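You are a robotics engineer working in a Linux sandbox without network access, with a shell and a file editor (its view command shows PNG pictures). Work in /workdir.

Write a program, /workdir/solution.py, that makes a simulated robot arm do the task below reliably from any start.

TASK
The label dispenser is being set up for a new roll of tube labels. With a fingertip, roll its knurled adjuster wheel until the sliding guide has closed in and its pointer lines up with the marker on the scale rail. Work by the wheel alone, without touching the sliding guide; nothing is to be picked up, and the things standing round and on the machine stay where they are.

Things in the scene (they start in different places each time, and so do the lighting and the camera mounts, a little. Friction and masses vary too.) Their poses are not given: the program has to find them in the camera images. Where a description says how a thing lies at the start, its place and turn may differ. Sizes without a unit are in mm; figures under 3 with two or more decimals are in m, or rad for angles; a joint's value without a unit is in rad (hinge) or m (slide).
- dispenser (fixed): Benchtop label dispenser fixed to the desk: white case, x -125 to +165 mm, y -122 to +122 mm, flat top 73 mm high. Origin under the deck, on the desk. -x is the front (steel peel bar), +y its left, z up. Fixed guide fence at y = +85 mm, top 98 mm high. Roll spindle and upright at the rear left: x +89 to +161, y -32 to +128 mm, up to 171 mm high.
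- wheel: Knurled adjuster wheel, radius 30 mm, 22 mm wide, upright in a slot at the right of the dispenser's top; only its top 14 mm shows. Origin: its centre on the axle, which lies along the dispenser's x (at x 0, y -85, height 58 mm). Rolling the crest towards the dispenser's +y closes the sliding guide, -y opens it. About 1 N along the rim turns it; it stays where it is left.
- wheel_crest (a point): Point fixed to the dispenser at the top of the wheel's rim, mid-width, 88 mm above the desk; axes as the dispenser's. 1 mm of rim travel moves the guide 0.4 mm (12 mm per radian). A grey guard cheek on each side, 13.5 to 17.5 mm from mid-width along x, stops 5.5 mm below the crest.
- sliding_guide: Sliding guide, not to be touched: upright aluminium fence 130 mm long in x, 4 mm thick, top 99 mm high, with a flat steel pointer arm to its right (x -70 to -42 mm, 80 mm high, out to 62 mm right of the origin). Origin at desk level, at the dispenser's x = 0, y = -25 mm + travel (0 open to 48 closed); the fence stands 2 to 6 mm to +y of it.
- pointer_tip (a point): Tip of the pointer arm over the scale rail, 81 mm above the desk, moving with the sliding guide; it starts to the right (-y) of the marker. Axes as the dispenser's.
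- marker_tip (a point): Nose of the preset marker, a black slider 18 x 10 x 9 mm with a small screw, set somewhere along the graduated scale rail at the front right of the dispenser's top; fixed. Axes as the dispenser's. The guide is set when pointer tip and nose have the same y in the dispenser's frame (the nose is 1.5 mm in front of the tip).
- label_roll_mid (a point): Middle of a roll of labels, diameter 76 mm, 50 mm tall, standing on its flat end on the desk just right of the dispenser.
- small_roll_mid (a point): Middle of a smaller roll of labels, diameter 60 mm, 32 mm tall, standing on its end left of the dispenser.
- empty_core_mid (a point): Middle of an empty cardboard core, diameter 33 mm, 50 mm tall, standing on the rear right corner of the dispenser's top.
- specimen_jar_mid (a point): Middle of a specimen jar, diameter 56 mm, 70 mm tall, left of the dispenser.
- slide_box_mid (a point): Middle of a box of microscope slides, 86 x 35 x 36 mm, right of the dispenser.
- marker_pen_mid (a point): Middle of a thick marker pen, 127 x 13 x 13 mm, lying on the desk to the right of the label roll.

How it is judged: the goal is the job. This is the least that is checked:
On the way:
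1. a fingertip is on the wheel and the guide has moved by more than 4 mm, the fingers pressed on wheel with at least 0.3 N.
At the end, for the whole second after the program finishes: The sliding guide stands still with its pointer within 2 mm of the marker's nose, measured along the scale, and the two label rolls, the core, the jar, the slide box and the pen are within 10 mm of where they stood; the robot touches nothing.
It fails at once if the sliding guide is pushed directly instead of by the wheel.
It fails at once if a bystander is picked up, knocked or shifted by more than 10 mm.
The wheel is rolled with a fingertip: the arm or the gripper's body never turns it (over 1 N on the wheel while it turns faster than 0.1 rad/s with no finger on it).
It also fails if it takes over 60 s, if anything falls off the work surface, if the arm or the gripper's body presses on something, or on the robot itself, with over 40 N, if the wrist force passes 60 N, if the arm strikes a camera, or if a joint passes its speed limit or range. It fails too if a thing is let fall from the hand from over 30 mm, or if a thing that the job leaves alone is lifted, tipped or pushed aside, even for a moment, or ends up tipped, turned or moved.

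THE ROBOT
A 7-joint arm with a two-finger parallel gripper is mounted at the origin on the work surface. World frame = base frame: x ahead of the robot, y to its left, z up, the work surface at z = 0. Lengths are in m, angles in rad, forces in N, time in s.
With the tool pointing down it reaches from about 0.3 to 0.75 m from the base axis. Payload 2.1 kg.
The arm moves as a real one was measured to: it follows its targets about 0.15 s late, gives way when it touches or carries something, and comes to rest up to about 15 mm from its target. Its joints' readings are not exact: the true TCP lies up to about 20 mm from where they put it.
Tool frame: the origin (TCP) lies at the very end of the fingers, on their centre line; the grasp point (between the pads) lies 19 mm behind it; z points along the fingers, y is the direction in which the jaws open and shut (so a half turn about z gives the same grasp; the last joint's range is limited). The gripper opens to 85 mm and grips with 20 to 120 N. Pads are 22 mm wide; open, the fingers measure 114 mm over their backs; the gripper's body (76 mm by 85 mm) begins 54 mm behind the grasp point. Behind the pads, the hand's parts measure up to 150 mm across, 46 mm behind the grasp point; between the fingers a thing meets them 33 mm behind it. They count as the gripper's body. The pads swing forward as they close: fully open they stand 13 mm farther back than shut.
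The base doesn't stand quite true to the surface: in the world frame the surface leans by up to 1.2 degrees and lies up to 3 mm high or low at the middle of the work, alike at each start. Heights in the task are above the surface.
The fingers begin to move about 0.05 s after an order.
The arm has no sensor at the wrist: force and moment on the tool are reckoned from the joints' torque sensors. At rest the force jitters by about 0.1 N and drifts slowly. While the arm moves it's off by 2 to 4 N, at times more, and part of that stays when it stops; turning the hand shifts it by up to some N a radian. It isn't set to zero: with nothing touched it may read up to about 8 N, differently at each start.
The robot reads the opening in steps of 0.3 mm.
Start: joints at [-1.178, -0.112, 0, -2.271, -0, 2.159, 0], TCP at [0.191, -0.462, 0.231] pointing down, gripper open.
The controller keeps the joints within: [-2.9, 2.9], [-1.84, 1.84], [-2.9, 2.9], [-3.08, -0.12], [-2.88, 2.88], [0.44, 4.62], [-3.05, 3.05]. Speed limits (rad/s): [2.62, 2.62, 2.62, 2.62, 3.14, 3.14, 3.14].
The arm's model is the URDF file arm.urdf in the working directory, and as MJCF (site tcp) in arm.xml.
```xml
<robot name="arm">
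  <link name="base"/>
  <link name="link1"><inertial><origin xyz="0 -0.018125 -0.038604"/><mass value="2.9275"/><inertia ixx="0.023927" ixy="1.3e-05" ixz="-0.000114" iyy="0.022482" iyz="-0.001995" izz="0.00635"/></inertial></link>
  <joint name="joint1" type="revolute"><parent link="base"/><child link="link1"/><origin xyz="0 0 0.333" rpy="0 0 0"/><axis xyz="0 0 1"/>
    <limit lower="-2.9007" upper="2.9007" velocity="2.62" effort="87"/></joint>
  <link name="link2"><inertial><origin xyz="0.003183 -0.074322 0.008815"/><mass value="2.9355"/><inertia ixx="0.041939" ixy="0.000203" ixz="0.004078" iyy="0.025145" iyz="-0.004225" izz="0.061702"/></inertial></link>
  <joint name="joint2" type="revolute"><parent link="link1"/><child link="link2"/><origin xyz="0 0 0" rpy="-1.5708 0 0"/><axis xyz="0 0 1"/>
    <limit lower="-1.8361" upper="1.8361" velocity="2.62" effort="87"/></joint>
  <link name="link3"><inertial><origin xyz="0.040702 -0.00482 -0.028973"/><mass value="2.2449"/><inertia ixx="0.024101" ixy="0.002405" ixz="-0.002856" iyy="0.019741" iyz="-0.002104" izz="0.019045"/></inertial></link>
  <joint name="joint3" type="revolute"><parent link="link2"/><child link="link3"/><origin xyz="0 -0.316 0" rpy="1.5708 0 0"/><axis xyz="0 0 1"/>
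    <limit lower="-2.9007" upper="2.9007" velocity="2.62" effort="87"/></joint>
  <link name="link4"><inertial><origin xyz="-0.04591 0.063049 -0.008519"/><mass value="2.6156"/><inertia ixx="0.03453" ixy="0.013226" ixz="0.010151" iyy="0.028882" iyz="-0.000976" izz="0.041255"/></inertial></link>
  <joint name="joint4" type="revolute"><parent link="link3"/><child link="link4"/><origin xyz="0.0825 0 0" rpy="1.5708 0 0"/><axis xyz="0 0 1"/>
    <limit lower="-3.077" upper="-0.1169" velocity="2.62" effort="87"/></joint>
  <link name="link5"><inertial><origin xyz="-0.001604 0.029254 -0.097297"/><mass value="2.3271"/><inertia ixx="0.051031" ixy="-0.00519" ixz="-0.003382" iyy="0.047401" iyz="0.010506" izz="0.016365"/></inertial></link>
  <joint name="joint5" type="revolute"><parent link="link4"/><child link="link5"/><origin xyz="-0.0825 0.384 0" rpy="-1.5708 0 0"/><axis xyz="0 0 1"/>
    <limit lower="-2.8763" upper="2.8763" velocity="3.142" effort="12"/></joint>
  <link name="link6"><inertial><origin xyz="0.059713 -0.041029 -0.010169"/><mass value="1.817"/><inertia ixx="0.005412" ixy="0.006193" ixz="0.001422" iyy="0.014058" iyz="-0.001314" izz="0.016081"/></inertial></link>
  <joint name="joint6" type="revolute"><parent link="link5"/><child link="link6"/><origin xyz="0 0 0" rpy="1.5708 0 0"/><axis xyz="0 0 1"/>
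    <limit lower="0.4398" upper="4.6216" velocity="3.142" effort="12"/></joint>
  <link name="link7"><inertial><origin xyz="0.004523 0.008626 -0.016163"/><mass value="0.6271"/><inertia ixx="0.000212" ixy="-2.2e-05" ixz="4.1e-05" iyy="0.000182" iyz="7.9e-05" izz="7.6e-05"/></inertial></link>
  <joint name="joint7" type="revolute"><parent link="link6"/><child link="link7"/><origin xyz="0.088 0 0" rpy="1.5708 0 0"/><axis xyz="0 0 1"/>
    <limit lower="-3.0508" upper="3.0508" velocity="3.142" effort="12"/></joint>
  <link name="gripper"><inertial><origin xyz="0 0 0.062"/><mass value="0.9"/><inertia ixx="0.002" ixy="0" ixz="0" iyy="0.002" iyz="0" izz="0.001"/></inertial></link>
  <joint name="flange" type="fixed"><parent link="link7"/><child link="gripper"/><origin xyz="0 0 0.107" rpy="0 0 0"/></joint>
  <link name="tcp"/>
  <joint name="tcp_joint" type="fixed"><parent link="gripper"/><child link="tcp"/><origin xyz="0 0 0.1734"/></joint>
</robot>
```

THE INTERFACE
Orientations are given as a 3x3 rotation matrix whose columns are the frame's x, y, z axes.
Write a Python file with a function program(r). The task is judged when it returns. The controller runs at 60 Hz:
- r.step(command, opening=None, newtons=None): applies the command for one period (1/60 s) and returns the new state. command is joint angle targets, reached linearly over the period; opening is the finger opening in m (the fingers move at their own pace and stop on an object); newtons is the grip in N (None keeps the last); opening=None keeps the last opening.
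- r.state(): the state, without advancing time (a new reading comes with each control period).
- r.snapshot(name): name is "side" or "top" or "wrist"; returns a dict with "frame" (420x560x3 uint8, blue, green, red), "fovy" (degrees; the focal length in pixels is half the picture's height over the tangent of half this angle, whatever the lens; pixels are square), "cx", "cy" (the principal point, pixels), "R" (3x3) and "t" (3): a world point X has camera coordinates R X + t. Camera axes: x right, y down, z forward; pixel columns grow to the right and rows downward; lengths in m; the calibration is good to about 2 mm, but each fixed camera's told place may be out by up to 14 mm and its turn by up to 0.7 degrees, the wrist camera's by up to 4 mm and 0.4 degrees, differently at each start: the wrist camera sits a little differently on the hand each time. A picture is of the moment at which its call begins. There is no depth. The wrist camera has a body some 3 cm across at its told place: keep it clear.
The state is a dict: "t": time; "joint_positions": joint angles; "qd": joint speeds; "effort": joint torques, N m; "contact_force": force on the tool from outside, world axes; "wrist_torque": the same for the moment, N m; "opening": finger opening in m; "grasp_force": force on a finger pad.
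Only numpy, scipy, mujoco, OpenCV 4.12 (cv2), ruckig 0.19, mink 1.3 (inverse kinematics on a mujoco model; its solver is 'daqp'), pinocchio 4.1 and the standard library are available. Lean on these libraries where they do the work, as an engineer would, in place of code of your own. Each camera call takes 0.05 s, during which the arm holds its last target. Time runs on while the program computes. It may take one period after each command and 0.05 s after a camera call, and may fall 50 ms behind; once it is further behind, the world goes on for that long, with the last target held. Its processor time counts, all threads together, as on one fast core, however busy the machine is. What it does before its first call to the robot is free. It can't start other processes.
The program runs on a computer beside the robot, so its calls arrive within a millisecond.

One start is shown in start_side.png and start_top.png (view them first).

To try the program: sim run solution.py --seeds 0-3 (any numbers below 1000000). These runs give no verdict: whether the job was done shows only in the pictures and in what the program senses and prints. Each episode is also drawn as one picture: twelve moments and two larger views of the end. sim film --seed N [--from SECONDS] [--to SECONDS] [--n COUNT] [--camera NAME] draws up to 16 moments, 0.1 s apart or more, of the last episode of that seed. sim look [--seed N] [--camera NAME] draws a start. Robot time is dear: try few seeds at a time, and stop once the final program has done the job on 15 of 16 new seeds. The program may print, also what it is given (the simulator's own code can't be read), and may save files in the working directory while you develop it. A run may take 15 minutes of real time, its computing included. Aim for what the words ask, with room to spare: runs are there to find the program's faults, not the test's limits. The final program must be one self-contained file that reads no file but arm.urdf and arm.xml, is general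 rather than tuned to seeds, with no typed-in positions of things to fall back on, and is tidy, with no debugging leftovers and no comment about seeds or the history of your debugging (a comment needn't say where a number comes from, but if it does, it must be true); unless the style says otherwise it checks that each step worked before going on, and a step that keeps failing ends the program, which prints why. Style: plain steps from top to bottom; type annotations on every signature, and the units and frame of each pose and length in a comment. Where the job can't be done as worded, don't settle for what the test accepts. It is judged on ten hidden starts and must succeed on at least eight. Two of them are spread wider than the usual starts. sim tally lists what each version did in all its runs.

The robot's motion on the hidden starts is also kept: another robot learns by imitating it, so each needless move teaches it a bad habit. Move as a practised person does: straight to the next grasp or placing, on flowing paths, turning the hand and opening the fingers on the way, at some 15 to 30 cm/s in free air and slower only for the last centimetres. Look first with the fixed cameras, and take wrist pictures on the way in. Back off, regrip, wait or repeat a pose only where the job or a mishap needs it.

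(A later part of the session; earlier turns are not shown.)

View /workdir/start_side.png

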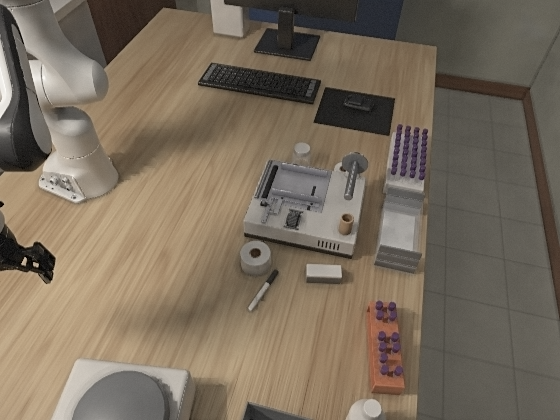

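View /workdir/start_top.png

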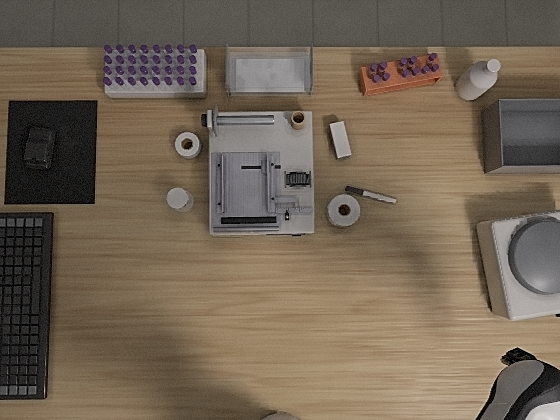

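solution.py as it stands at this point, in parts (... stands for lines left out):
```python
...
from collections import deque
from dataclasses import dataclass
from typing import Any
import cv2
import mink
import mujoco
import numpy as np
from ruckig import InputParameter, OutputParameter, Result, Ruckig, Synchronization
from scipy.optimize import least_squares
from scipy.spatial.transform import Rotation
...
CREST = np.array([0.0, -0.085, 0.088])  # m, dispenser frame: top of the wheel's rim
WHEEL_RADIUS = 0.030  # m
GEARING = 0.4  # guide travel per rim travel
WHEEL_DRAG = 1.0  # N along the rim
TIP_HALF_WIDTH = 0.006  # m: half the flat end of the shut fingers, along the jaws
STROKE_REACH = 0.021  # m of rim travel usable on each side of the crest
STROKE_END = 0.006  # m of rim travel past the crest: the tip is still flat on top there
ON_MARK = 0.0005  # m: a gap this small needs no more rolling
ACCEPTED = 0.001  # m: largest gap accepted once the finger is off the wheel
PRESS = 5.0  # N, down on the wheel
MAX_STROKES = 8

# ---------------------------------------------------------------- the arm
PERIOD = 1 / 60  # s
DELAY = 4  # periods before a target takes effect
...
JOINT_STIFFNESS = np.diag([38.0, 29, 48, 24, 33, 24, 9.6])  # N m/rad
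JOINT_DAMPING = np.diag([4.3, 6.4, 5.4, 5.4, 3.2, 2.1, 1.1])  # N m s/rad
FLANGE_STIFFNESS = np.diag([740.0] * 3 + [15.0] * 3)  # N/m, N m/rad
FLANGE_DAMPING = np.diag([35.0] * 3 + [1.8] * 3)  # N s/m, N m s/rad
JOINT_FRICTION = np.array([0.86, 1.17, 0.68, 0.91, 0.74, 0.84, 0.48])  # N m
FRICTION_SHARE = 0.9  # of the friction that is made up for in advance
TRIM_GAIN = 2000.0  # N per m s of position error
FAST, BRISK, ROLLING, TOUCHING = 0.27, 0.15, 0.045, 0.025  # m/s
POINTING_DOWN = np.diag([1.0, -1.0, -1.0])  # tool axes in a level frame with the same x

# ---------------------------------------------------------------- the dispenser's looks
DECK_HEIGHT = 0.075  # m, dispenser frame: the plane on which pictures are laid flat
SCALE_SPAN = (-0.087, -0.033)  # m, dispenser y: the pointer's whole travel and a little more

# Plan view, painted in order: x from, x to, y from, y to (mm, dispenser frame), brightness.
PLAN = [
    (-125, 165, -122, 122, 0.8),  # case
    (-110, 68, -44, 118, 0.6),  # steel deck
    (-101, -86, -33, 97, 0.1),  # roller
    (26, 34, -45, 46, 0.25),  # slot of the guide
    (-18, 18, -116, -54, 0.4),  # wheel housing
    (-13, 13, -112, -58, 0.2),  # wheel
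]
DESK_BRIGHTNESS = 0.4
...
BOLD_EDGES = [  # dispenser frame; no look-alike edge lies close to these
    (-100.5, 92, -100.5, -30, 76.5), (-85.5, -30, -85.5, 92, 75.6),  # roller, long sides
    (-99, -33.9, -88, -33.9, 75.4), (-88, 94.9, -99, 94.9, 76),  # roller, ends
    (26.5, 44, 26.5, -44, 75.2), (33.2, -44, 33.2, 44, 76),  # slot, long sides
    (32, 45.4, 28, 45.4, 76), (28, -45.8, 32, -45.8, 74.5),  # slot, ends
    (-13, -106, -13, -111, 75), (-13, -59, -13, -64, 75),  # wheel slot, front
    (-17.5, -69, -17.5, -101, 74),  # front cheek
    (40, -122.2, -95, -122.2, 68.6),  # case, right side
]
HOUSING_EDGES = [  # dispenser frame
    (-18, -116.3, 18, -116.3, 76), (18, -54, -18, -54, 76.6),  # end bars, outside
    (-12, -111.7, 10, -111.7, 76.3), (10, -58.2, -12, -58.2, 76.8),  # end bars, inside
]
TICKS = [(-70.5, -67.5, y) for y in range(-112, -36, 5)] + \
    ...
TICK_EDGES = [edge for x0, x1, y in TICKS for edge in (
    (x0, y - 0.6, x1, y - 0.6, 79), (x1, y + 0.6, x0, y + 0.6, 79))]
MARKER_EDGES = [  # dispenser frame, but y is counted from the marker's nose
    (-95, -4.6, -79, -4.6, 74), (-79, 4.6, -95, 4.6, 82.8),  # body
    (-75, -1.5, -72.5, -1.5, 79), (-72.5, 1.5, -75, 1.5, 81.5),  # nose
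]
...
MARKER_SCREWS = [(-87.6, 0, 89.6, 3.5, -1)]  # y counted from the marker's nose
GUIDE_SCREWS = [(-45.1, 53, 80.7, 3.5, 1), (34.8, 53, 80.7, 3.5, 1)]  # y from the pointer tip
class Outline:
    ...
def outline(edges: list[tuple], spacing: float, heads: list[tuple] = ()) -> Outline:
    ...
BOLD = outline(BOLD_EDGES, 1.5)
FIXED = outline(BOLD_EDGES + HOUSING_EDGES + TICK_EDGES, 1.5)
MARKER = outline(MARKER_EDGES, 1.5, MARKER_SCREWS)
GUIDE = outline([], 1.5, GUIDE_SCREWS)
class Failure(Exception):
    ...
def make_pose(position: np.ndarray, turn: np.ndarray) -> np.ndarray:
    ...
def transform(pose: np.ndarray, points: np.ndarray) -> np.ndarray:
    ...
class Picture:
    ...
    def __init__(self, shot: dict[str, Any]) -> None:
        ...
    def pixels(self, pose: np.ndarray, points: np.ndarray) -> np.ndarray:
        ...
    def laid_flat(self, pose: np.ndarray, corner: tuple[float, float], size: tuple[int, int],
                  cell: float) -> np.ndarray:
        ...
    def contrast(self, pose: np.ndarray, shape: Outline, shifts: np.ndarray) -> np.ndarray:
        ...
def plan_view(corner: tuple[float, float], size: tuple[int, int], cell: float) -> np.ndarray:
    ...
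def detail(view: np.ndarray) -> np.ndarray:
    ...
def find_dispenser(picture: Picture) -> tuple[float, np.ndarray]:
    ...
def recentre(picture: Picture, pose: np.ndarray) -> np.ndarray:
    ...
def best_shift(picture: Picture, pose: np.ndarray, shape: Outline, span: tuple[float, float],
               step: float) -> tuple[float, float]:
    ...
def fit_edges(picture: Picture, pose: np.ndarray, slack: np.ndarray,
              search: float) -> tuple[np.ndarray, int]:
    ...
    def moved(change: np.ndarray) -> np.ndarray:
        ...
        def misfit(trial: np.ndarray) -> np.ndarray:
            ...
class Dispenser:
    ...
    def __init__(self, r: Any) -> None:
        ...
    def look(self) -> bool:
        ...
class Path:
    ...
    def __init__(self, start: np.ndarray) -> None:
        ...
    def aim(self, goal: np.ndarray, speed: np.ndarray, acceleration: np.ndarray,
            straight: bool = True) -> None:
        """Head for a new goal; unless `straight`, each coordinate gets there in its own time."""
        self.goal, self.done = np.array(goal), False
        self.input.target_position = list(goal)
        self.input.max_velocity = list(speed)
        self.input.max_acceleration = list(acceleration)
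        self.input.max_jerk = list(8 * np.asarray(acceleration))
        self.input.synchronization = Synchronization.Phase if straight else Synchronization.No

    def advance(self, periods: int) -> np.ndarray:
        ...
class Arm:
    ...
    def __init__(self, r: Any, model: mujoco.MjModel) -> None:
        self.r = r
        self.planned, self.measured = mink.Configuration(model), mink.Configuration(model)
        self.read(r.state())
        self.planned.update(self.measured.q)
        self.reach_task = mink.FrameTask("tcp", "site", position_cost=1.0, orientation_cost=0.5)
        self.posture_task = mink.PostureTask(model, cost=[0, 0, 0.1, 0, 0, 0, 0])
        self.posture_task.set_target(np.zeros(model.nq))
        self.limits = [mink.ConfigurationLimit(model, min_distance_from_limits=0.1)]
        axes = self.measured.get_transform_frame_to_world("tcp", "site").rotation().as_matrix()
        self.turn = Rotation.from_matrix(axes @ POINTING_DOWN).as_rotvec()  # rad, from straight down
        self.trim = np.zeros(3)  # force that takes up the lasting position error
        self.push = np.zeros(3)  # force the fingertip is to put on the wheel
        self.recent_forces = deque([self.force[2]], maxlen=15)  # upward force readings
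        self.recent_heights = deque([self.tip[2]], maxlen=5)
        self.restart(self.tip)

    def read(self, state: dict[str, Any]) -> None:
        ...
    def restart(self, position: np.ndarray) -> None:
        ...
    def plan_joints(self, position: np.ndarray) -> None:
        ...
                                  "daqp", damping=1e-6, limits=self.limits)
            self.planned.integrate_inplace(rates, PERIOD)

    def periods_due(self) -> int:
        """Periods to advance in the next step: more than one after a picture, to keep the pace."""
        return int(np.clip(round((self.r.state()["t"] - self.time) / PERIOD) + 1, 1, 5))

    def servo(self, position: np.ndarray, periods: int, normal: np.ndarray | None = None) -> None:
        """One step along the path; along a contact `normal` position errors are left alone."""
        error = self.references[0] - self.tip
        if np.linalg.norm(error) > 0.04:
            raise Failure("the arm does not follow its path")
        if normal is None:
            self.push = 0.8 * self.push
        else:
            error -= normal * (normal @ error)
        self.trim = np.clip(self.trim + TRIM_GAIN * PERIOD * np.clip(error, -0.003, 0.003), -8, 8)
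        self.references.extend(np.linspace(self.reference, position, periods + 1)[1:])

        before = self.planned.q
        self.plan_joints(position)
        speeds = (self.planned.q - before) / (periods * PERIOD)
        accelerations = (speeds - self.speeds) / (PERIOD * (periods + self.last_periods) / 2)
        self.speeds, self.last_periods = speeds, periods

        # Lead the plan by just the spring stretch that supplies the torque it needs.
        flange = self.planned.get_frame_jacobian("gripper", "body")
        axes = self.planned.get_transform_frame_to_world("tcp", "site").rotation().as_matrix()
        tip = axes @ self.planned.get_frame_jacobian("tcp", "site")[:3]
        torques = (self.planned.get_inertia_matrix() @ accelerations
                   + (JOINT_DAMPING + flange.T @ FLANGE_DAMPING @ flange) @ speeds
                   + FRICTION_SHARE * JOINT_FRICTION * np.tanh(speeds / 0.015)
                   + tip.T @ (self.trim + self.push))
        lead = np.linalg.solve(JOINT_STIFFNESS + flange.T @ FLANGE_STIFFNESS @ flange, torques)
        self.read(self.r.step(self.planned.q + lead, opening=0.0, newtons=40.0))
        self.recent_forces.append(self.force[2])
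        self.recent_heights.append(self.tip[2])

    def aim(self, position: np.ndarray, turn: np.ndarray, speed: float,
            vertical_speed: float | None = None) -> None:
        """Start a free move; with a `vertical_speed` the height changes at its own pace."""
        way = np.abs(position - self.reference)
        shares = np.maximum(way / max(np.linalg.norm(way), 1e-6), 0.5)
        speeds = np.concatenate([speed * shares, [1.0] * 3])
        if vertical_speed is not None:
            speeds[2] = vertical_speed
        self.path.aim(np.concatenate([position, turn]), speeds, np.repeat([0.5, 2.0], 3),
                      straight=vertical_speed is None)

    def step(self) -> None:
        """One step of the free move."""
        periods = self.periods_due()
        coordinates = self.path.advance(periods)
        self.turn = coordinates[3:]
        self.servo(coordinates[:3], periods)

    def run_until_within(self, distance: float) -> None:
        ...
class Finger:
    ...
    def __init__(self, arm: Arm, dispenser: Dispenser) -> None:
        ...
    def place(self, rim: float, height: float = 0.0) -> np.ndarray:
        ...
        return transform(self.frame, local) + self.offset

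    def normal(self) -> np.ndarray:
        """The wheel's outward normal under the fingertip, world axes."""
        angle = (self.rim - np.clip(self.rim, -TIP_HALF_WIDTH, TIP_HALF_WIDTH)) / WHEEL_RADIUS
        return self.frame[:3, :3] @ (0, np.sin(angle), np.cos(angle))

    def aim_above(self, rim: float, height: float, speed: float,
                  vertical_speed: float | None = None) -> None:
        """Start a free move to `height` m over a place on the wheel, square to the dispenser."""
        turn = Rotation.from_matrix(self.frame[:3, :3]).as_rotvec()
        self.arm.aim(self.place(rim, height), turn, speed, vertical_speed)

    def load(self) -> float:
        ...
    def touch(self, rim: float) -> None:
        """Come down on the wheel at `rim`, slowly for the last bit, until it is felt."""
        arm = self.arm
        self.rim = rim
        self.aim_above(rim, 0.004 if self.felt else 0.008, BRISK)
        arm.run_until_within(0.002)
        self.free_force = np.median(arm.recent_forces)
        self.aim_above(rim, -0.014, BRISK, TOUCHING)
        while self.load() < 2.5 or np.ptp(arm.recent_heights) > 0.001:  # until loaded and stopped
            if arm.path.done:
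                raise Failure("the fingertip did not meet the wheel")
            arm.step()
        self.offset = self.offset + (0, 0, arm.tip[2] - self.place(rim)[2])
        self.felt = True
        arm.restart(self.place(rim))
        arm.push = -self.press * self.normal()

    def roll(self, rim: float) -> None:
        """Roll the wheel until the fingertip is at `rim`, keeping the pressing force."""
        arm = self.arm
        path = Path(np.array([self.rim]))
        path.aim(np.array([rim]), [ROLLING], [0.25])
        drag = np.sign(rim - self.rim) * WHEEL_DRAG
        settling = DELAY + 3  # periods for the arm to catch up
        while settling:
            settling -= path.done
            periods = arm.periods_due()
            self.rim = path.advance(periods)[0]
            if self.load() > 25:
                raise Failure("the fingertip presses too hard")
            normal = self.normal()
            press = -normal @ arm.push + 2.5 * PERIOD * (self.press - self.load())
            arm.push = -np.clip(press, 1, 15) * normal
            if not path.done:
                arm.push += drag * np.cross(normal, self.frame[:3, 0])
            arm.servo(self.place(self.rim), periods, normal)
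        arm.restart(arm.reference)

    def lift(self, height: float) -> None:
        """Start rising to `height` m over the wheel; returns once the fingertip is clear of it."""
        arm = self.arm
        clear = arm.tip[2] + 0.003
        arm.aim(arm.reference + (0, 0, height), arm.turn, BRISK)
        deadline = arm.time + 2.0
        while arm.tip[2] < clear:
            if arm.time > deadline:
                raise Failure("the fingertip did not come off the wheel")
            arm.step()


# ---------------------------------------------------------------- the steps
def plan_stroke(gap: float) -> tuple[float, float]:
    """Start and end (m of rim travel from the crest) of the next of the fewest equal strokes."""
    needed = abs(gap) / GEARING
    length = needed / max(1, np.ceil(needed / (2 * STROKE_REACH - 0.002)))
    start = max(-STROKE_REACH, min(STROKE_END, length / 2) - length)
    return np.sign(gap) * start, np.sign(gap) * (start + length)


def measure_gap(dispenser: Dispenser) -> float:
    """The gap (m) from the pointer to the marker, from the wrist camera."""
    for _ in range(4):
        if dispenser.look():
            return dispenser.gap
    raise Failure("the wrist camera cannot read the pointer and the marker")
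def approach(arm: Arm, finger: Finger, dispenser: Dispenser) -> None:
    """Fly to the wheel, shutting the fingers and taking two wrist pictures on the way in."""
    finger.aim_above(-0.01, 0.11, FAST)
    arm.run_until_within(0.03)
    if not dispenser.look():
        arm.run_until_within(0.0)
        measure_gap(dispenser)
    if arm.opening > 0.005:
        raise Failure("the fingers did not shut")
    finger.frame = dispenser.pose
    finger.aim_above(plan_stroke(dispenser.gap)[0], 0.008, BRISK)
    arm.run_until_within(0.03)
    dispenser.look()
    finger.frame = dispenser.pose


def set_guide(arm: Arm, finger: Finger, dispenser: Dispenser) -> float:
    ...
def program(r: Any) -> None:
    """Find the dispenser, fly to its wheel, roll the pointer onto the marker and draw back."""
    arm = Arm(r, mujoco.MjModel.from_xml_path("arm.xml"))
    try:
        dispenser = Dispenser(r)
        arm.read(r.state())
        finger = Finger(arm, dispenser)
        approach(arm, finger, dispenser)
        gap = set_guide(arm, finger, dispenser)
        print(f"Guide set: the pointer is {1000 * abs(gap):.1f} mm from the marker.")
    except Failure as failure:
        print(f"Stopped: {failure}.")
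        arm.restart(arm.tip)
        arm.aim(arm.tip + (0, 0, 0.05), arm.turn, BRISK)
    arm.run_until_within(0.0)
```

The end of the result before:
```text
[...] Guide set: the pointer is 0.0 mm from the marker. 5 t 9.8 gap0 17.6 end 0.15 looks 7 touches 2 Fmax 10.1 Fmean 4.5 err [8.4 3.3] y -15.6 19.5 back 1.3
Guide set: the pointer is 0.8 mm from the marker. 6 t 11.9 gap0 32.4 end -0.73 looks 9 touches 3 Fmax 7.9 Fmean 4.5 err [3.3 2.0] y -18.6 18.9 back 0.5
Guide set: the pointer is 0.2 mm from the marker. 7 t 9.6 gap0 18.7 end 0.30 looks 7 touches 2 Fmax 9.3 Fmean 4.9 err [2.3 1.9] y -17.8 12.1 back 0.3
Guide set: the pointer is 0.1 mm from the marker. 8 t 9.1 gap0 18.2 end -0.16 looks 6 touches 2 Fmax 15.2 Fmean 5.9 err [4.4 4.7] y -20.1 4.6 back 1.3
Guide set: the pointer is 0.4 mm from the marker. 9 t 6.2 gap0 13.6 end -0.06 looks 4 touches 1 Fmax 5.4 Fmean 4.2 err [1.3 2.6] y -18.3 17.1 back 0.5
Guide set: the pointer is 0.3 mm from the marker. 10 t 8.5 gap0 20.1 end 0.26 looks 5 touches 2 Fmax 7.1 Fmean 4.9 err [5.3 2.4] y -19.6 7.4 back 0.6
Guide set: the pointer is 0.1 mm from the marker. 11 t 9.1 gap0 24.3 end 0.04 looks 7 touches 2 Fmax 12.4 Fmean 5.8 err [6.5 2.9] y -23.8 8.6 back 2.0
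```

```bash
cd /workdir; python - <<'E'
s=open('solution.py').read()
def rep(a,b):
    global s
    assert s.count(a)==1,a
    s=s.replace(a,b)
rep('''normal: np.ndarray | None = None) -> None:
        """One step along the path; along a contact `normal` position errors are left alone."""''','''touching: bool = False) -> None:
        """One step along the path. While `touching`, the caller sets `push` and `trim` rests."""''')
rep('''        if normal is None:
            self.push = 0.8 * self.push
        else:
            error -= normal * (normal @ error)
        self.trim = np.clip(self.trim + TRIM_GAIN * PERIOD * np.clip(error, -0.003, 0.003), -8, 8)
''','''        if not touching:
            self.push = 0.7 * self.push
            self.trim += TRIM_GAIN * PERIOD * np.clip(error, -0.002, 0.002)
            self.trim = np.clip(self.trim, -8, 8)
''')
rep('''            normal = self.normal()
            press = -normal @ arm.push + 2.5 * PERIOD * (self.press - self.load())
            arm.push = -np.clip(press, 1, 15) * normal
            if not path.done:
                arm.push += drag * np.cross(normal, self.frame[:3, 0])
            arm.servo(self.place(self.rim), periods, normal)
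''','''            normal = self.normal()
            tangent = np.cross(normal, self.frame[:3, 0])
            press = -normal @ arm.push + 2.5 * PERIOD * max(self.press - self.load(), -1.5)
            drag += TRIM_GAIN * PERIOD * tangent @ (arm.references[0] - arm.tip)
            arm.push = np.clip(drag, -6, 6) * tangent - np.clip(press, 3, 15) * normal
            arm.servo(self.place(self.rim), periods, touching=True)
''')
rep('''            straight: bool = True) -> None:
        """Head for a new goal; unless `straight`, each coordinate gets there in its own time."""''','''            arrival: np.ndarray | None = None, straight: bool = True) -> None:
        """Head for a new goal, to be reached with the `arrival` velocity or else at rest.

        Unless `straight`, each coordinate gets there in its own time.
        """''')
rep('''        self.input.max_velocity''','''        self.input.target_velocity = [0.0] * len(goal) if arrival is None else list(arrival)
        self.input.max_velocity''')
a=s.index('    def aim(self, position');b=s.index('    def step(self)')
s=s[:a]+'''    def aim(self, position: np.ndarray, speed: float, sinking: float = 0.0) -> None:
        """Start a free move that arrives at rest, or still `sinking` at so many m/s."""
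        way = np.abs(position - self.reference)
        shares = np.maximum(way / max(np.linalg.norm(way), 1e-6), 0.5)
        self.path.aim(np.concatenate([position, self.goal_turn]), [*(speed * shares), 1, 1, 1],
                      ACCELERATIONS, arrival=[0, 0, -sinking, 0, 0, 0])

    def sink(self, position: np.ndarray) -> None:
        """Start a slow descent to a position, getting over it first."""
        self.path.aim(np.concatenate([position, self.goal_turn]), [BRISK, BRISK, TOUCHING, 1, 1, 1],
                      ACCELERATIONS, straight=False)

'''+s[b:]
rep("        self.trim = np.zeros(3)","        self.goal_turn = self.turn\n        self.trim = np.zeros(3)")
rep("POINTING_DOWN = np","ACCELERATIONS = np.repeat([0.5, 2.0], 3)  # m/s^2 and rad/s^2 of free moves\nPOINTING_DOWN = np")
rep("0.27, 0.15, 0.045, 0.025","0.27, 0.15, 0.045, 0.018")
a=s.index('    def aim_above');b=s.index('    def load(')
s=s[:a]+'''    def aim_above(self, rim: float, height: float, speed: float, sinking: float = 0.0) -> None:
        """Start a free move to `height` m over a place on the wheel, square to the dispenser."""
        self.arm.goal_turn = Rotation.from_matrix(self.frame[:3, :3]).as_rotvec()
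        self.arm.aim(self.place(rim, height), speed, sinking)

'''+s[b:]
rep('''0.004 if self.felt else 0.008, BRISK)
        arm.run_until_within(0.002)
        self.free_force = np.median(arm.recent_forces)
        self.aim_above(rim, -0.014, BRISK, TOUCHING)
''','''0.004 if self.felt else 0.008, BRISK, TOUCHING)
        arm.run_until_within(0.0005)
        self.free_force = np.median(arm.recent_forces)
        arm.sink(self.place(rim, -0.014))
''')
rep("np.ptp(arm.recent_heights) > 0.001","np.ptp(arm.recent_heights) > 0.0007")
rep("(0, 0, height), arm.turn, BRISK)","(0, 0, height), BRISK)")
rep("(0, 0, 0.05), arm.turn, BRISK)","(0, 0, 0.05), BRISK)")
rep("[0], 0.008, BRISK)","[0], 0.008, BRISK, TOUCHING)")
rep("ON_MARK = 0.0005","ON_MARK = 0.0006")
a=s.index('def plan_stroke');b=s.index('    start = max(-STROKE')
s=s[:a]+'''def plan_stroke(gap: float) -> tuple[float, float]:
    """Start and end (m of rim travel from the crest) of the next stroke for a gap (m).

    The work is shared among the fewest strokes, the last being a little shorter to leave it room.
    """
    needed = abs(gap) / GEARING
    strokes = np.ceil(needed / (2 * STROKE_REACH - 0.004))
    length = needed if strokes <= 1 else min(needed / strokes + 0.005, 2 * STROKE_REACH)
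'''+s[b:]
open('solution.py','w').write(s)
E
python fake.py 'range(20)'; python fake.py [5] | tail -n +40
```

```text
Guide set: the pointer is 0.4 mm from the marker. 0 t 5.7 gap0 12.1 end -0.45 looks 4 touches 1 Fmax 10.0 Fmean 6.0 err [1.5 3.7] y -22.3 8.9 back 0.2
Guide set: the pointer is 0.5 mm from the marker. 1 t 9.9 gap0 24.9 end -0.40 looks 7 touches 2 Fmax 11.3 Fmean 4.4 err [0.9 2.4] y -20.0 16.1 back 0.0
Guide set: the pointer is 0.1 mm from the marker. 2 t 6.4 gap0 15.6 end -0.14 looks 5 touches 1 Fmax 6.8 Fmean 5.0 err [2.0 1.6] y -17.3 22.1 back 0.3
Guide set: the pointer is 0.4 mm from the marker. 3 t 8.3 gap0 24.4 end -0.28 looks 5 touches 2 Fmax 6.6 Fmean 4.8 err [1.2 2.2] y -20.3 16.3 back 0.5
Guide set: the pointer is 0.4 mm from the marker. 4 t 9.0 gap0 23.5 end 0.30 looks 5 touches 2 Fmax 5.7 Fmean 4.5 err [1.3 2.3] y -18.7 15.6 back 0.3
Guide set: the pointer is 0.4 mm from the marker. 5 t 9.6 gap0 17.6 end -0.29 looks 7 touches 2 Fmax 10.9 Fmean 4.9 err [3.4 3.3] y -16.7 15.3 back 0.8
Guide set: the pointer is 0.2 mm from the marker. 6 t 11.0 gap0 32.4 end 0.07 looks 7 touches 3 Fmax 8.3 Fmean 4.3 err [1.6 1.8] y -18.3 14.8 back 0.2
Guide set: the pointer is 0.5 mm from the marker. 7 t 8.7 gap0 18.7 end -0.40 looks 5 touches 2 Fmax 9.1 Fmean 5.5 err [2.1 2.0] y -20.8 7.7 back 0.2
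Guide set: the pointer is 0.1 mm from the marker. 8 t 9.1 gap0 18.2 end -0.13 looks 6 touches 2 Fmax 9.1 Fmean 5.6 err [1.1 5.4] y -23.3 17.6 back 0.2
Guide set: the pointer is 0.0 mm from the marker. 9 t 6.3 gap0 13.6 end -0.33 looks 4 touches 1 Fmax 5.6 Fmean 4.5 err [0.7 2.2] y -17.8 16.9 back 0.2
Guide set: the pointer is 0.3 mm from the marker. 10 t 8.5 gap0 20.1 end -0.28 looks 5 touches 2 Fmax 6.9 Fmean 4.8 err [2.2 2.0] y -20.7 10.8 back 0.2
Guide set: the pointer is 0.5 mm from the marker. 11 t 8.3 gap0 24.3 end -0.58 looks 5 touches 2 Fmax 8.1 Fmean 6.0 err [3.4 2.7] y -23.1 13.3 back 0.5
Guide set: the pointer is 0.6 mm from the marker. 12 t 8.9 gap0 25.0 end -0.68 looks 5 touches 2 Fmax 10.7 Fmean 5.9 err [0.8 3.3] y -23.5 13.9 back 0.2
Guide set: the pointer is 0.0 mm from the marker. 13 t 11.2 gap0 31.5 end -0.07 looks 6 touches 3 Fmax 8.4 Fmean 5.1 err [4.8 2.0] y -20.0 11.0 back 0.2
Guide set: the pointer is 0.1 mm from the marker. 14 t 6.0 gap0 13.5 end -0.07 looks 4 touches 1 Fmax 6.2 Fmean 4.7 err [1.0 1.2] y -19.5 15.0 back 0.1
Guide set: the pointer is 0.1 mm from the marker. 15 t 10.7 gap0 32.3 end 0.29 looks 6 touches 3 Fmax 8.7 Fmean 4.9 err [2.4 2.6] y -18.0 15.0 back 0.1
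Guide set: the pointer is 0.3 mm from the marker. 16 t 8.6 gap0 28.7 end -0.20 looks 5 touches 2 Fmax 6.7 Fmean 4.2 err [0.8 1.6] y -21.0 19.5 back 0.2
Guide set: the pointer is 0.5 mm from the marker. 17 t 8.6 gap0 26.5 end 0.31 looks 5 touches 2 Fmax 5.8 Fmean 3.7 err [1.2 2.7] y -16.8 20.7 back 0.3
Guide set: the pointer is 0.9 mm from the marker. 18 t 11.2 gap0 29.7 end 0.80 looks 6 touches 3 Fmax 12.8 Fmean 3.8 err [1.9 2.2] y -16.6 23.4 back 0.1
Guide set: the pointer is 0.0 mm from the marker. 19 t 9.0 gap0 22.5 end -0.10 looks 5 touches 2 Fmax 11.7 Fmean 5.3 err [1.7 2.5] y -19.7 13.3 back 0.2
2.55 [-50.1 -85.4 114.1] [-49.2 -85.7 113.8] [0.0 0.0 0.0] [17.6] [-1.6  0.6  2.6]
2.62 [-38.6 -71.6 113.3] [-38.0 -71.9 113.0] [0.0 0.0 0.0] [17.6] [-1.8  0.6  2.6]
2.68 [-27.1 -58.0 112.4] [-26.9 -58.2 112.3] [0.0 0.0 0.0] [17.6] [-1.9  0.5  2.7]
2.75 [-16.5 -45.3 111.6] [-16.4 -45.3 111.6] [0.0 0.0 0.0] [17.6] [-2.0  0.5  2.7]
2.82 [ -7.6 -34.7 110.9] [ -7.5 -34.3 111.0] [0.0 0.0 0.0] [17.6] [-2.0  0.5  2.7]
2.88 [ -0.6 -26.2 110.1] [ -1.1 -26.2 110.2] [0.0 0.0 0.0] [17.6] [-2.0  0.3  2.7]
2.95 [  4.1 -19.9 108.4] [  3.6 -20.4 108.9] [0.0 0.0 0.0] [17.6] [-2.0  0.4  2.6]
3.02 [  6.6 -15.8 104.5] [  5.2 -16.1 105.5] [0.0 0.0 0.0] [17.6] [-1.9  0.4  2.6]
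3.08 [  7.0 -13.8  98.5] [  4.6 -13.6  99.6] [0.0 0.0 0.0] [17.6] [-1.7  0.4  2.5]
3.15 [  6.4 -13.5  90.3] [  3.4 -13.0  91.3] [0.0 0.0 0.0] [17.6] [-1.4  0.4  2.4]
3.22 [  5.8 -13.8  80.8] [  2.5 -13.1  81.4] [0.0 0.0 0.0] [17.6] [-1.1  0.3  2.3]
3.28 [  5.1 -14.1  71.0] [  2.1 -13.2  71.1] [0.0 0.0 0.0] [17.6] [-0.9  0.2  2.3]
3.35 [  4.4 -14.4  61.1] [  2.0 -13.2  61.1] [0.0 0.0 0.0] [17.6] [-0.6  0.1  2.3]
3.42 [  3.7 -14.7  51.3] [  1.9 -13.4  51.3] [0.0 0.0 0.0] [17.6] [-0.3 -0.1  2.4]
3.48 [  3.4 -14.8  46.4] [  1.8 -13.7  41.7] [0.0 0.0 0.0] [17.6] [-0.2 -0.2  2.4]
3.55 [  2.4 -15.3  31.9] [  1.7 -14.3  32.2] [0.0 0.0 0.0] [17.6] [-0.1 -0.3  2.5]
3.62 [  1.7 -15.6  22.9] [  1.7 -14.8  24.0] [0.0 0.0 0.0] [17.6] [-0.0 -0.4  2.4]
3.68 [  1.1 -15.9  16.1] [  1.2 -15.3  17.0] [0.0 0.0 0.0] [17.6] [-0.1 -0.5  2.3]
3.75 [  0.4 -16.1  11.4] [  0.4 -15.7  11.9] [0.0 0.0 0.0] [17.6] [-0.1 -0.6  2.2]
3.82 [ -0.3 -16.4   8.9] [ -0.5 -16.2   8.9] [0.0 0.0 0.0] [17.6] [-0.0 -0.6  2.2]
3.88 [ -0.5 -16.6   7.5] [ -0.9 -16.4   7.5] [0.0 0.0 0.0] [17.6] [-0.0 -0.6  2.2]
3.95 [ -0.5 -16.6   6.3] [ -0.7 -16.4   6.6] [0.0 0.0 0.0] [17.6] [ 0.0 -0.7  2.2]
4.02 [ -0.5 -16.6   5.1] [ -0.6 -16.4   5.5] [0.0 0.0 0.0] [17.6] [ 0.1 -0.7  2.2]
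4.08 [ -0.5 -16.6   3.9] [ -0.5 -16.4   4.3] [0.0 0.0 0.0] [17.6] [ 0.1 -0.7  2.1]
4.15 [ -0.5 -16.6   2.7] [ -0.4 -16.4   3.0] [0.0 0.0 0.0] [17.6] [ 0.1 -0.7  2.1]
4.22 [ -0.5 -16.6   1.5] [ -0.3 -16.4   1.7] [0.0 0.0 0.0] [17.6] [ 0.1 -0.8  2.1]
4.28 [ -0.5 -16.6   0.3] [ -0.3 -16.4   0.4] [0.0 0.0 0.0] [17.6] [ 0.1 -0.8  2.1]
4.35 [ -0.5 -16.6  -0.9] [ -0.2 -16.4  -0.9] [0.0 0.0 0.0] [17.6] [ 0.0 -0.8  2.1]
4.42 [ -0.5 -16.6  -2.1] [ -0.2 -16.6  -1.7] [-0.6  0.4  1.3] [17.7] [ 0.0 -0.8  2.1]
4.48 [ -0.5 -16.6  -1.8] [ -0.2 -16.7  -1.8] [-1.2 -0.2  2.6] [17.7] [ 0.0 -0.8  2.1]
4.55 [ -0.5 -16.5  -1.7] [ -0.2 -16.7  -1.8] [-0.1 -2.3  4.3] [17.7] [ 0.0 -0.8  2.1]
4.62 [ -0.5 -16.1  -1.5] [ -0.2 -16.6  -1.7] [-2.7 -3.3  6.6] [17.7] [ 0.0 -0.8  2.1]
4.68 [ -0.5 -14.8  -0.9] [ -0.2 -15.7  -1.4] [-2.2 -3.0  6.1] [17.3] [ 0.0 -0.8  2.1]
4.75 [ -0.5 -12.5   0.1] [ -0.2 -13.4  -0.8] [-0.9 -2.3  5.3] [16.3] [ 0.0 -0.8  2.1]
4.82 [-0.5 -9.7  1.0] [ -0.2 -10.1  -0.2] [-0.9 -1.5  4.5] [15.1] [ 0.0 -0.8  2.1]
4.88 [-0.5 -6.8  1.6] [-0.3 -6.5  0.0] [ 0.9 -0.7  1.6] [13.9] [ 0.0 -0.8  2.1]
4.95 [-0.5 -3.8  1.9] [-0.5 -3.2  0.0] [ 0.6 -0.9  3.4] [12.8] [ 0.0 -0.8  2.1]
5.02 [-0.5 -0.8  1.9] [-0.5 -0.5  0.0] [-0.2 -0.9  4.6] [11.7] [ 0.0 -0.8  2.1]
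5.08 [-0.5  2.2  1.9] [-0.5  1.9  0.0] [-0.3 -0.9  4.8] [10.8] [ 0.0 -0.8  2.1]
5.15 [-0.5  5.2  1.9] [-0.5  4.3  0.0] [-0.4 -0.9  5.0] [9.8] [ 0.0 -0.8  2.1]
5.22 [-0.5  7.7  1.9] [-0.5  6.7  0.0] [ 0.0 -0.9  4.9] [8.9] [ 0.0 -0.8  2.1]
5.28 [-0.5  9.2  1.9] [-0.5  8.4 -0.1] [ 1.0 -0.6  4.4] [8.2] [ 0.0 -0.8  2.1]
5.35 [-0.5  9.8  1.9] [-0.5  9.2 -0.1] [ 2.3 -0.5  3.6] [7.9] [ 0.0 -0.8  2.1]
5.42 [-0.5  9.9  1.9] [-0.5  9.3 -0.1] [ 0.0 -0.0  6.7] [7.9] [ 0.0 -0.8  2.1]
5.48 [-0.5  9.9  1.9] [-0.5  9.3 -0.1] [ 0.5 -0.1  6.3] [7.9] [ 0.0 -0.8  2.1]
5.55 [-0.5  9.9  2.0] [-0.5  9.3 -0.1] [-0.0 -0.1  7.2] [7.9] [ 0.0 -0.8  2.2]
5.62 [-0.5  9.9  2.3] [-0.5  9.3 -0.1] [-0.7 -0.1  2.6] [7.9] [ 0.0 -0.7  2.5]
5.68 [-0.5  9.9  4.1] [-0.2  9.3  0.6] [0.0 0.0 0.0] [7.9] [ 0.0 -0.6  2.7]
5.75 [-0.5  9.9  7.3] [0.8 9.5 4.0] [0.0 0.0 0.0] [7.9] [-0.1 -0.6  3.0]
5.82 [-0.4  9.9 10.7] [1.9 9.6 8.9] [0.0 0.0 0.0] [7.9] [-0.3 -0.6  3.3]
5.88 [-0.4  9.5 13.1] [ 2.4  9.6 13.2] [0.0 0.0 0.0] [7.9] [-0.6 -0.5  3.4]
5.95 [-0.4  7.6 13.8] [ 2.4  8.1 15.1] [0.0 0.0 0.0] [7.9] [-0.8 -0.6  3.3]
6.02 [-0.4  3.8 13.5] [ 2.0  4.2 14.9] [0.0 0.0 0.0] [7.9] [-1.1 -0.6  3.1]
6.08 [-0.5 -0.9 13.1] [ 1.0 -1.1 13.8] [0.0 0.0 0.0] [7.9] [-1.3 -0.6  2.9]
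6.15 [-0.5 -5.4 12.7] [ 0.0 -6.3 12.6] [0.0 0.0 0.0] [7.9] [-1.5 -0.5  2.9]
6.22 [-0.5 -8.5 11.4] [ -1.1 -10.0  11.2] [0.0 0.0 0.0] [7.9] [-1.5 -0.4  2.9]
6.28 [-0.5 -9.6  9.0] [ -2.3 -11.1   8.9] [0.0 0.0 0.0] [7.9] [-1.4 -0.1  3.0]
6.35 [-0.5 -9.7  6.6] [ -2.8 -10.9   6.7] [0.0 0.0 0.0] [7.9] [-1.1  0.0  3.0]
6.42 [-0.5 -9.7  5.1] [ -2.7 -10.8   5.4] [0.0 0.0 0.0] [7.9] [-0.8  0.2  3.0]
6.48 [-0.5 -9.7  4.1] [ -2.5 -10.7   4.7] [0.0 0.0 0.0] [7.9] [-0.6  0.3  2.9]
6.55 [-0.5 -9.7  2.9] [ -2.1 -10.7   3.9] [0.0 0.0 0.0] [7.9] [-0.3  0.5  2.8]
6.62 [-0.5 -9.7  1.7] [ -1.7 -10.6   2.8] [0.0 0.0 0.0] [7.9] [-0.1  0.6  2.7]
6.68 [-0.5 -9.7  0.5] [ -1.3 -10.5   1.6] [0.0 0.0 0.0] [7.9] [0.0 0.7 2.5]
6.75 [-0.5 -9.7 -0.7] [ -1.0 -10.3   0.2] [0.0 0.0 0.0] [7.9] [0.1 0.8 2.4]
6.82 [-0.5 -9.7 -1.9] [ -0.9 -10.3  -0.2] [-4.2 -1.4  7.1] [7.9] [0.2 0.9 2.3]
6.88 [-0.5 -9.7 -0.2] [ -0.9 -10.3  -0.2] [-2.8 -1.3  6.7] [7.9] [0.2 0.9 2.3]
6.95 [-0.5 -9.6 -0.2] [ -0.9 -10.0  -0.2] [-1.2 -1.7  6.6] [7.7] [0.2 0.9 2.3]
7.02 [-0.5 -8.9 -0.0] [-0.9 -8.8 -0.1] [ 1.2 -1.2  2.3] [7.2] [0.2 0.9 2.3]
7.08 [-0.5 -7.2  0.3] [-1.0 -6.1  0.0] [ 0.4 -0.6  1.0] [6.7] [0.2 0.9 2.3]
7.15 [-0.5 -4.6  0.6] [-1.3 -2.5  0.0] [ 0.8 -1.4  2.3] [6.1] [0.2 0.9 2.3]
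7.22 [-0.5 -1.7  0.7] [-1.4  0.8 -0.0] [-1.1 -0.9  4.6] [4.8] [0.2 0.9 2.3]
7.28 [-0.5  1.3  0.7] [-1.4  3.3 -0.0] [-1.2 -0.9  5.1] [3.8] [0.2 0.9 2.3]
7.35 [-0.5  4.3  0.7] [-1.4  5.4  0.0] [-1.3 -0.9  5.2] [3.0] [0.2 0.9 2.3]
7.42 [-0.5  7.0  0.7] [-1.4  7.3 -0.0] [-1.0 -0.8  4.5] [2.2] [0.2 0.9 2.3]
7.48 [-0.5  8.9  0.7] [-1.4  8.8 -0.1] [-0.2 -0.6  3.7] [1.7] [0.2 0.9 2.3]
7.55 [-0.5  9.7  0.7] [-1.4  9.4 -0.1] [ 1.3 -0.6  2.6] [1.4] [0.2 0.9 2.3]
7.62 [-0.5  9.8  0.7] [-1.4  9.5 -0.1] [ 0.1 -0.1  2.6] [1.4] [0.2 0.9 2.3]
7.68 [-0.5  9.8  0.7] [-1.4  9.5 -0.1] [ 0.3 -0.3  2.6] [1.4] [0.2 0.9 2.3]
7.75 [-0.5  9.8  0.7] [-1.4  9.5 -0.1] [ 0.3 -0.3  3.0] [1.4] [0.2 0.9 2.3]
7.82 [-0.5  9.9  0.7] [-1.4  9.5 -0.1] [ 0.5 -0.5  3.0] [1.4] [0.2 0.9 2.3]
7.88 [-0.5 10.6  0.7] [-1.4 10.0 -0.2] [ 1.2 -0.6  3.1] [1.2] [0.2 0.9 2.3]
7.95 [-0.5 11.7  0.7] [-1.4 11.8 -0.5] [ 0.6 -0.3  3.7] [0.4] [0.2 0.9 2.3]
8.02 [-0.5 12.8  0.6] [-1.4 14.0 -0.9] [0.8 0.1 4.0] [-0.5] [0.2 0.9 2.3]
8.08 [-0.5 13.3  0.5] [-1.4 15.3 -1.3] [1.5 0.4 3.9] [-1.0] [0.2 0.9 2.3]
8.15 [-0.5 13.4  0.5] [-1.4 15.3 -1.3] [0.1 1.0 3.8] [-1.0] [0.2 0.9 2.3]
8.22 [-0.5 13.4  0.5] [-1.4 15.3 -1.3] [0.0 1.1 3.9] [-1.0] [0.2 0.9 2.3]
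8.28 [-0.5 13.4  0.5] [-1.4 15.3 -1.3] [-0.1  1.3  4.3] [-1.0] [0.2 0.9 2.3]
8.35 [-0.5 13.2  0.5] [-1.4 15.3 -1.3] [-0.9  2.5  5.6] [-1.0] [0.2 0.9 2.3]
8.42 [-0.5 12.4  0.6] [-1.4 15.2 -1.3] [-3.9  3.4  8.1] [-0.9] [0.2 0.9 2.3]
8.48 [-0.5 11.5  0.7] [-1.4 14.7 -1.1] [-4.0  3.3  8.2] [-0.7] [0.2 0.9 2.3]
8.55 [-0.5 10.9  0.7] [-1.4 14.2 -1.0] [-4.9  3.1  8.4] [-0.5] [0.2 0.9 2.3]
8.62 [-0.5 10.9  0.7] [-1.4 14.1 -1.0] [-2.9  3.0  7.9] [-0.5] [0.2 0.9 2.3]
8.68 [-0.5 10.9  0.7] [-1.4 14.1 -1.0] [-5.6  3.2  8.7] [-0.5] [0.2 0.9 2.3]
8.75 [-0.5 10.9  0.8] [-1.4 14.0 -0.9] [-5.7  3.1  8.6] [-0.4] [0.2 0.8 2.4]
8.82 [-0.5 10.9  1.1] [-1.4 13.7 -0.9] [-2.1  1.4  2.9] [-0.3] [0.4 0.5 2.6]
8.88 [-0.5 10.9  2.9] [-0.8 12.8  0.2] [0.0 0.0 0.0] [-0.3] [0.5 0.2 2.9]
8.95 [-0.5 10.9  4.7] [ 1.0 12.2  4.4] [0.0 0.0 0.0] [-0.3] [0.5 0.1 3.0]
9.02 [-0.5 10.9 13.5] [ 2.7 12.1 11.6] [0.0 0.0 0.0] [-0.3] [ 0.3 -0.0  3.2]
9.08 [-0.5 10.9 21.6] [ 3.3 12.2 20.0] [0.0 0.0 0.0] [-0.3] [ 0.1 -0.2  3.4]
9.15 [-0.5 10.9 31.3] [ 3.5 12.2 30.4] [0.0 0.0 0.0] [-0.3] [-0.2 -0.4  3.5]
9.22 [-0.5 10.9 41.3] [ 3.3 12.2 41.4] [0.0 0.0 0.0] [-0.3] [-0.5 -0.6  3.5]
9.28 [-0.5 10.9 50.9] [ 2.8 12.1 52.0] [0.0 0.0 0.0] [-0.3] [-0.7 -0.8  3.4]
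9.35 [-0.5 10.9 59.1] [ 2.1 11.9 60.7] [0.0 0.0 0.0] [-0.3] [-1.0 -0.9  3.2]
9.42 [-0.5 10.9 65.1] [ 1.3 11.7 66.6] [0.0 0.0 0.0] [-0.3] [-1.3 -1.1  2.9]
9.48 [-0.5 10.9 68.8] [ 0.5 11.4 69.9] [0.0 0.0 0.0] [-0.3] [-1.5 -1.2  2.7]
9.55 [-0.5 10.9 70.4] [-0.2 11.1 70.8] [0.0 0.0 0.0] [-0.3] [-1.5 -1.2  2.6]
```

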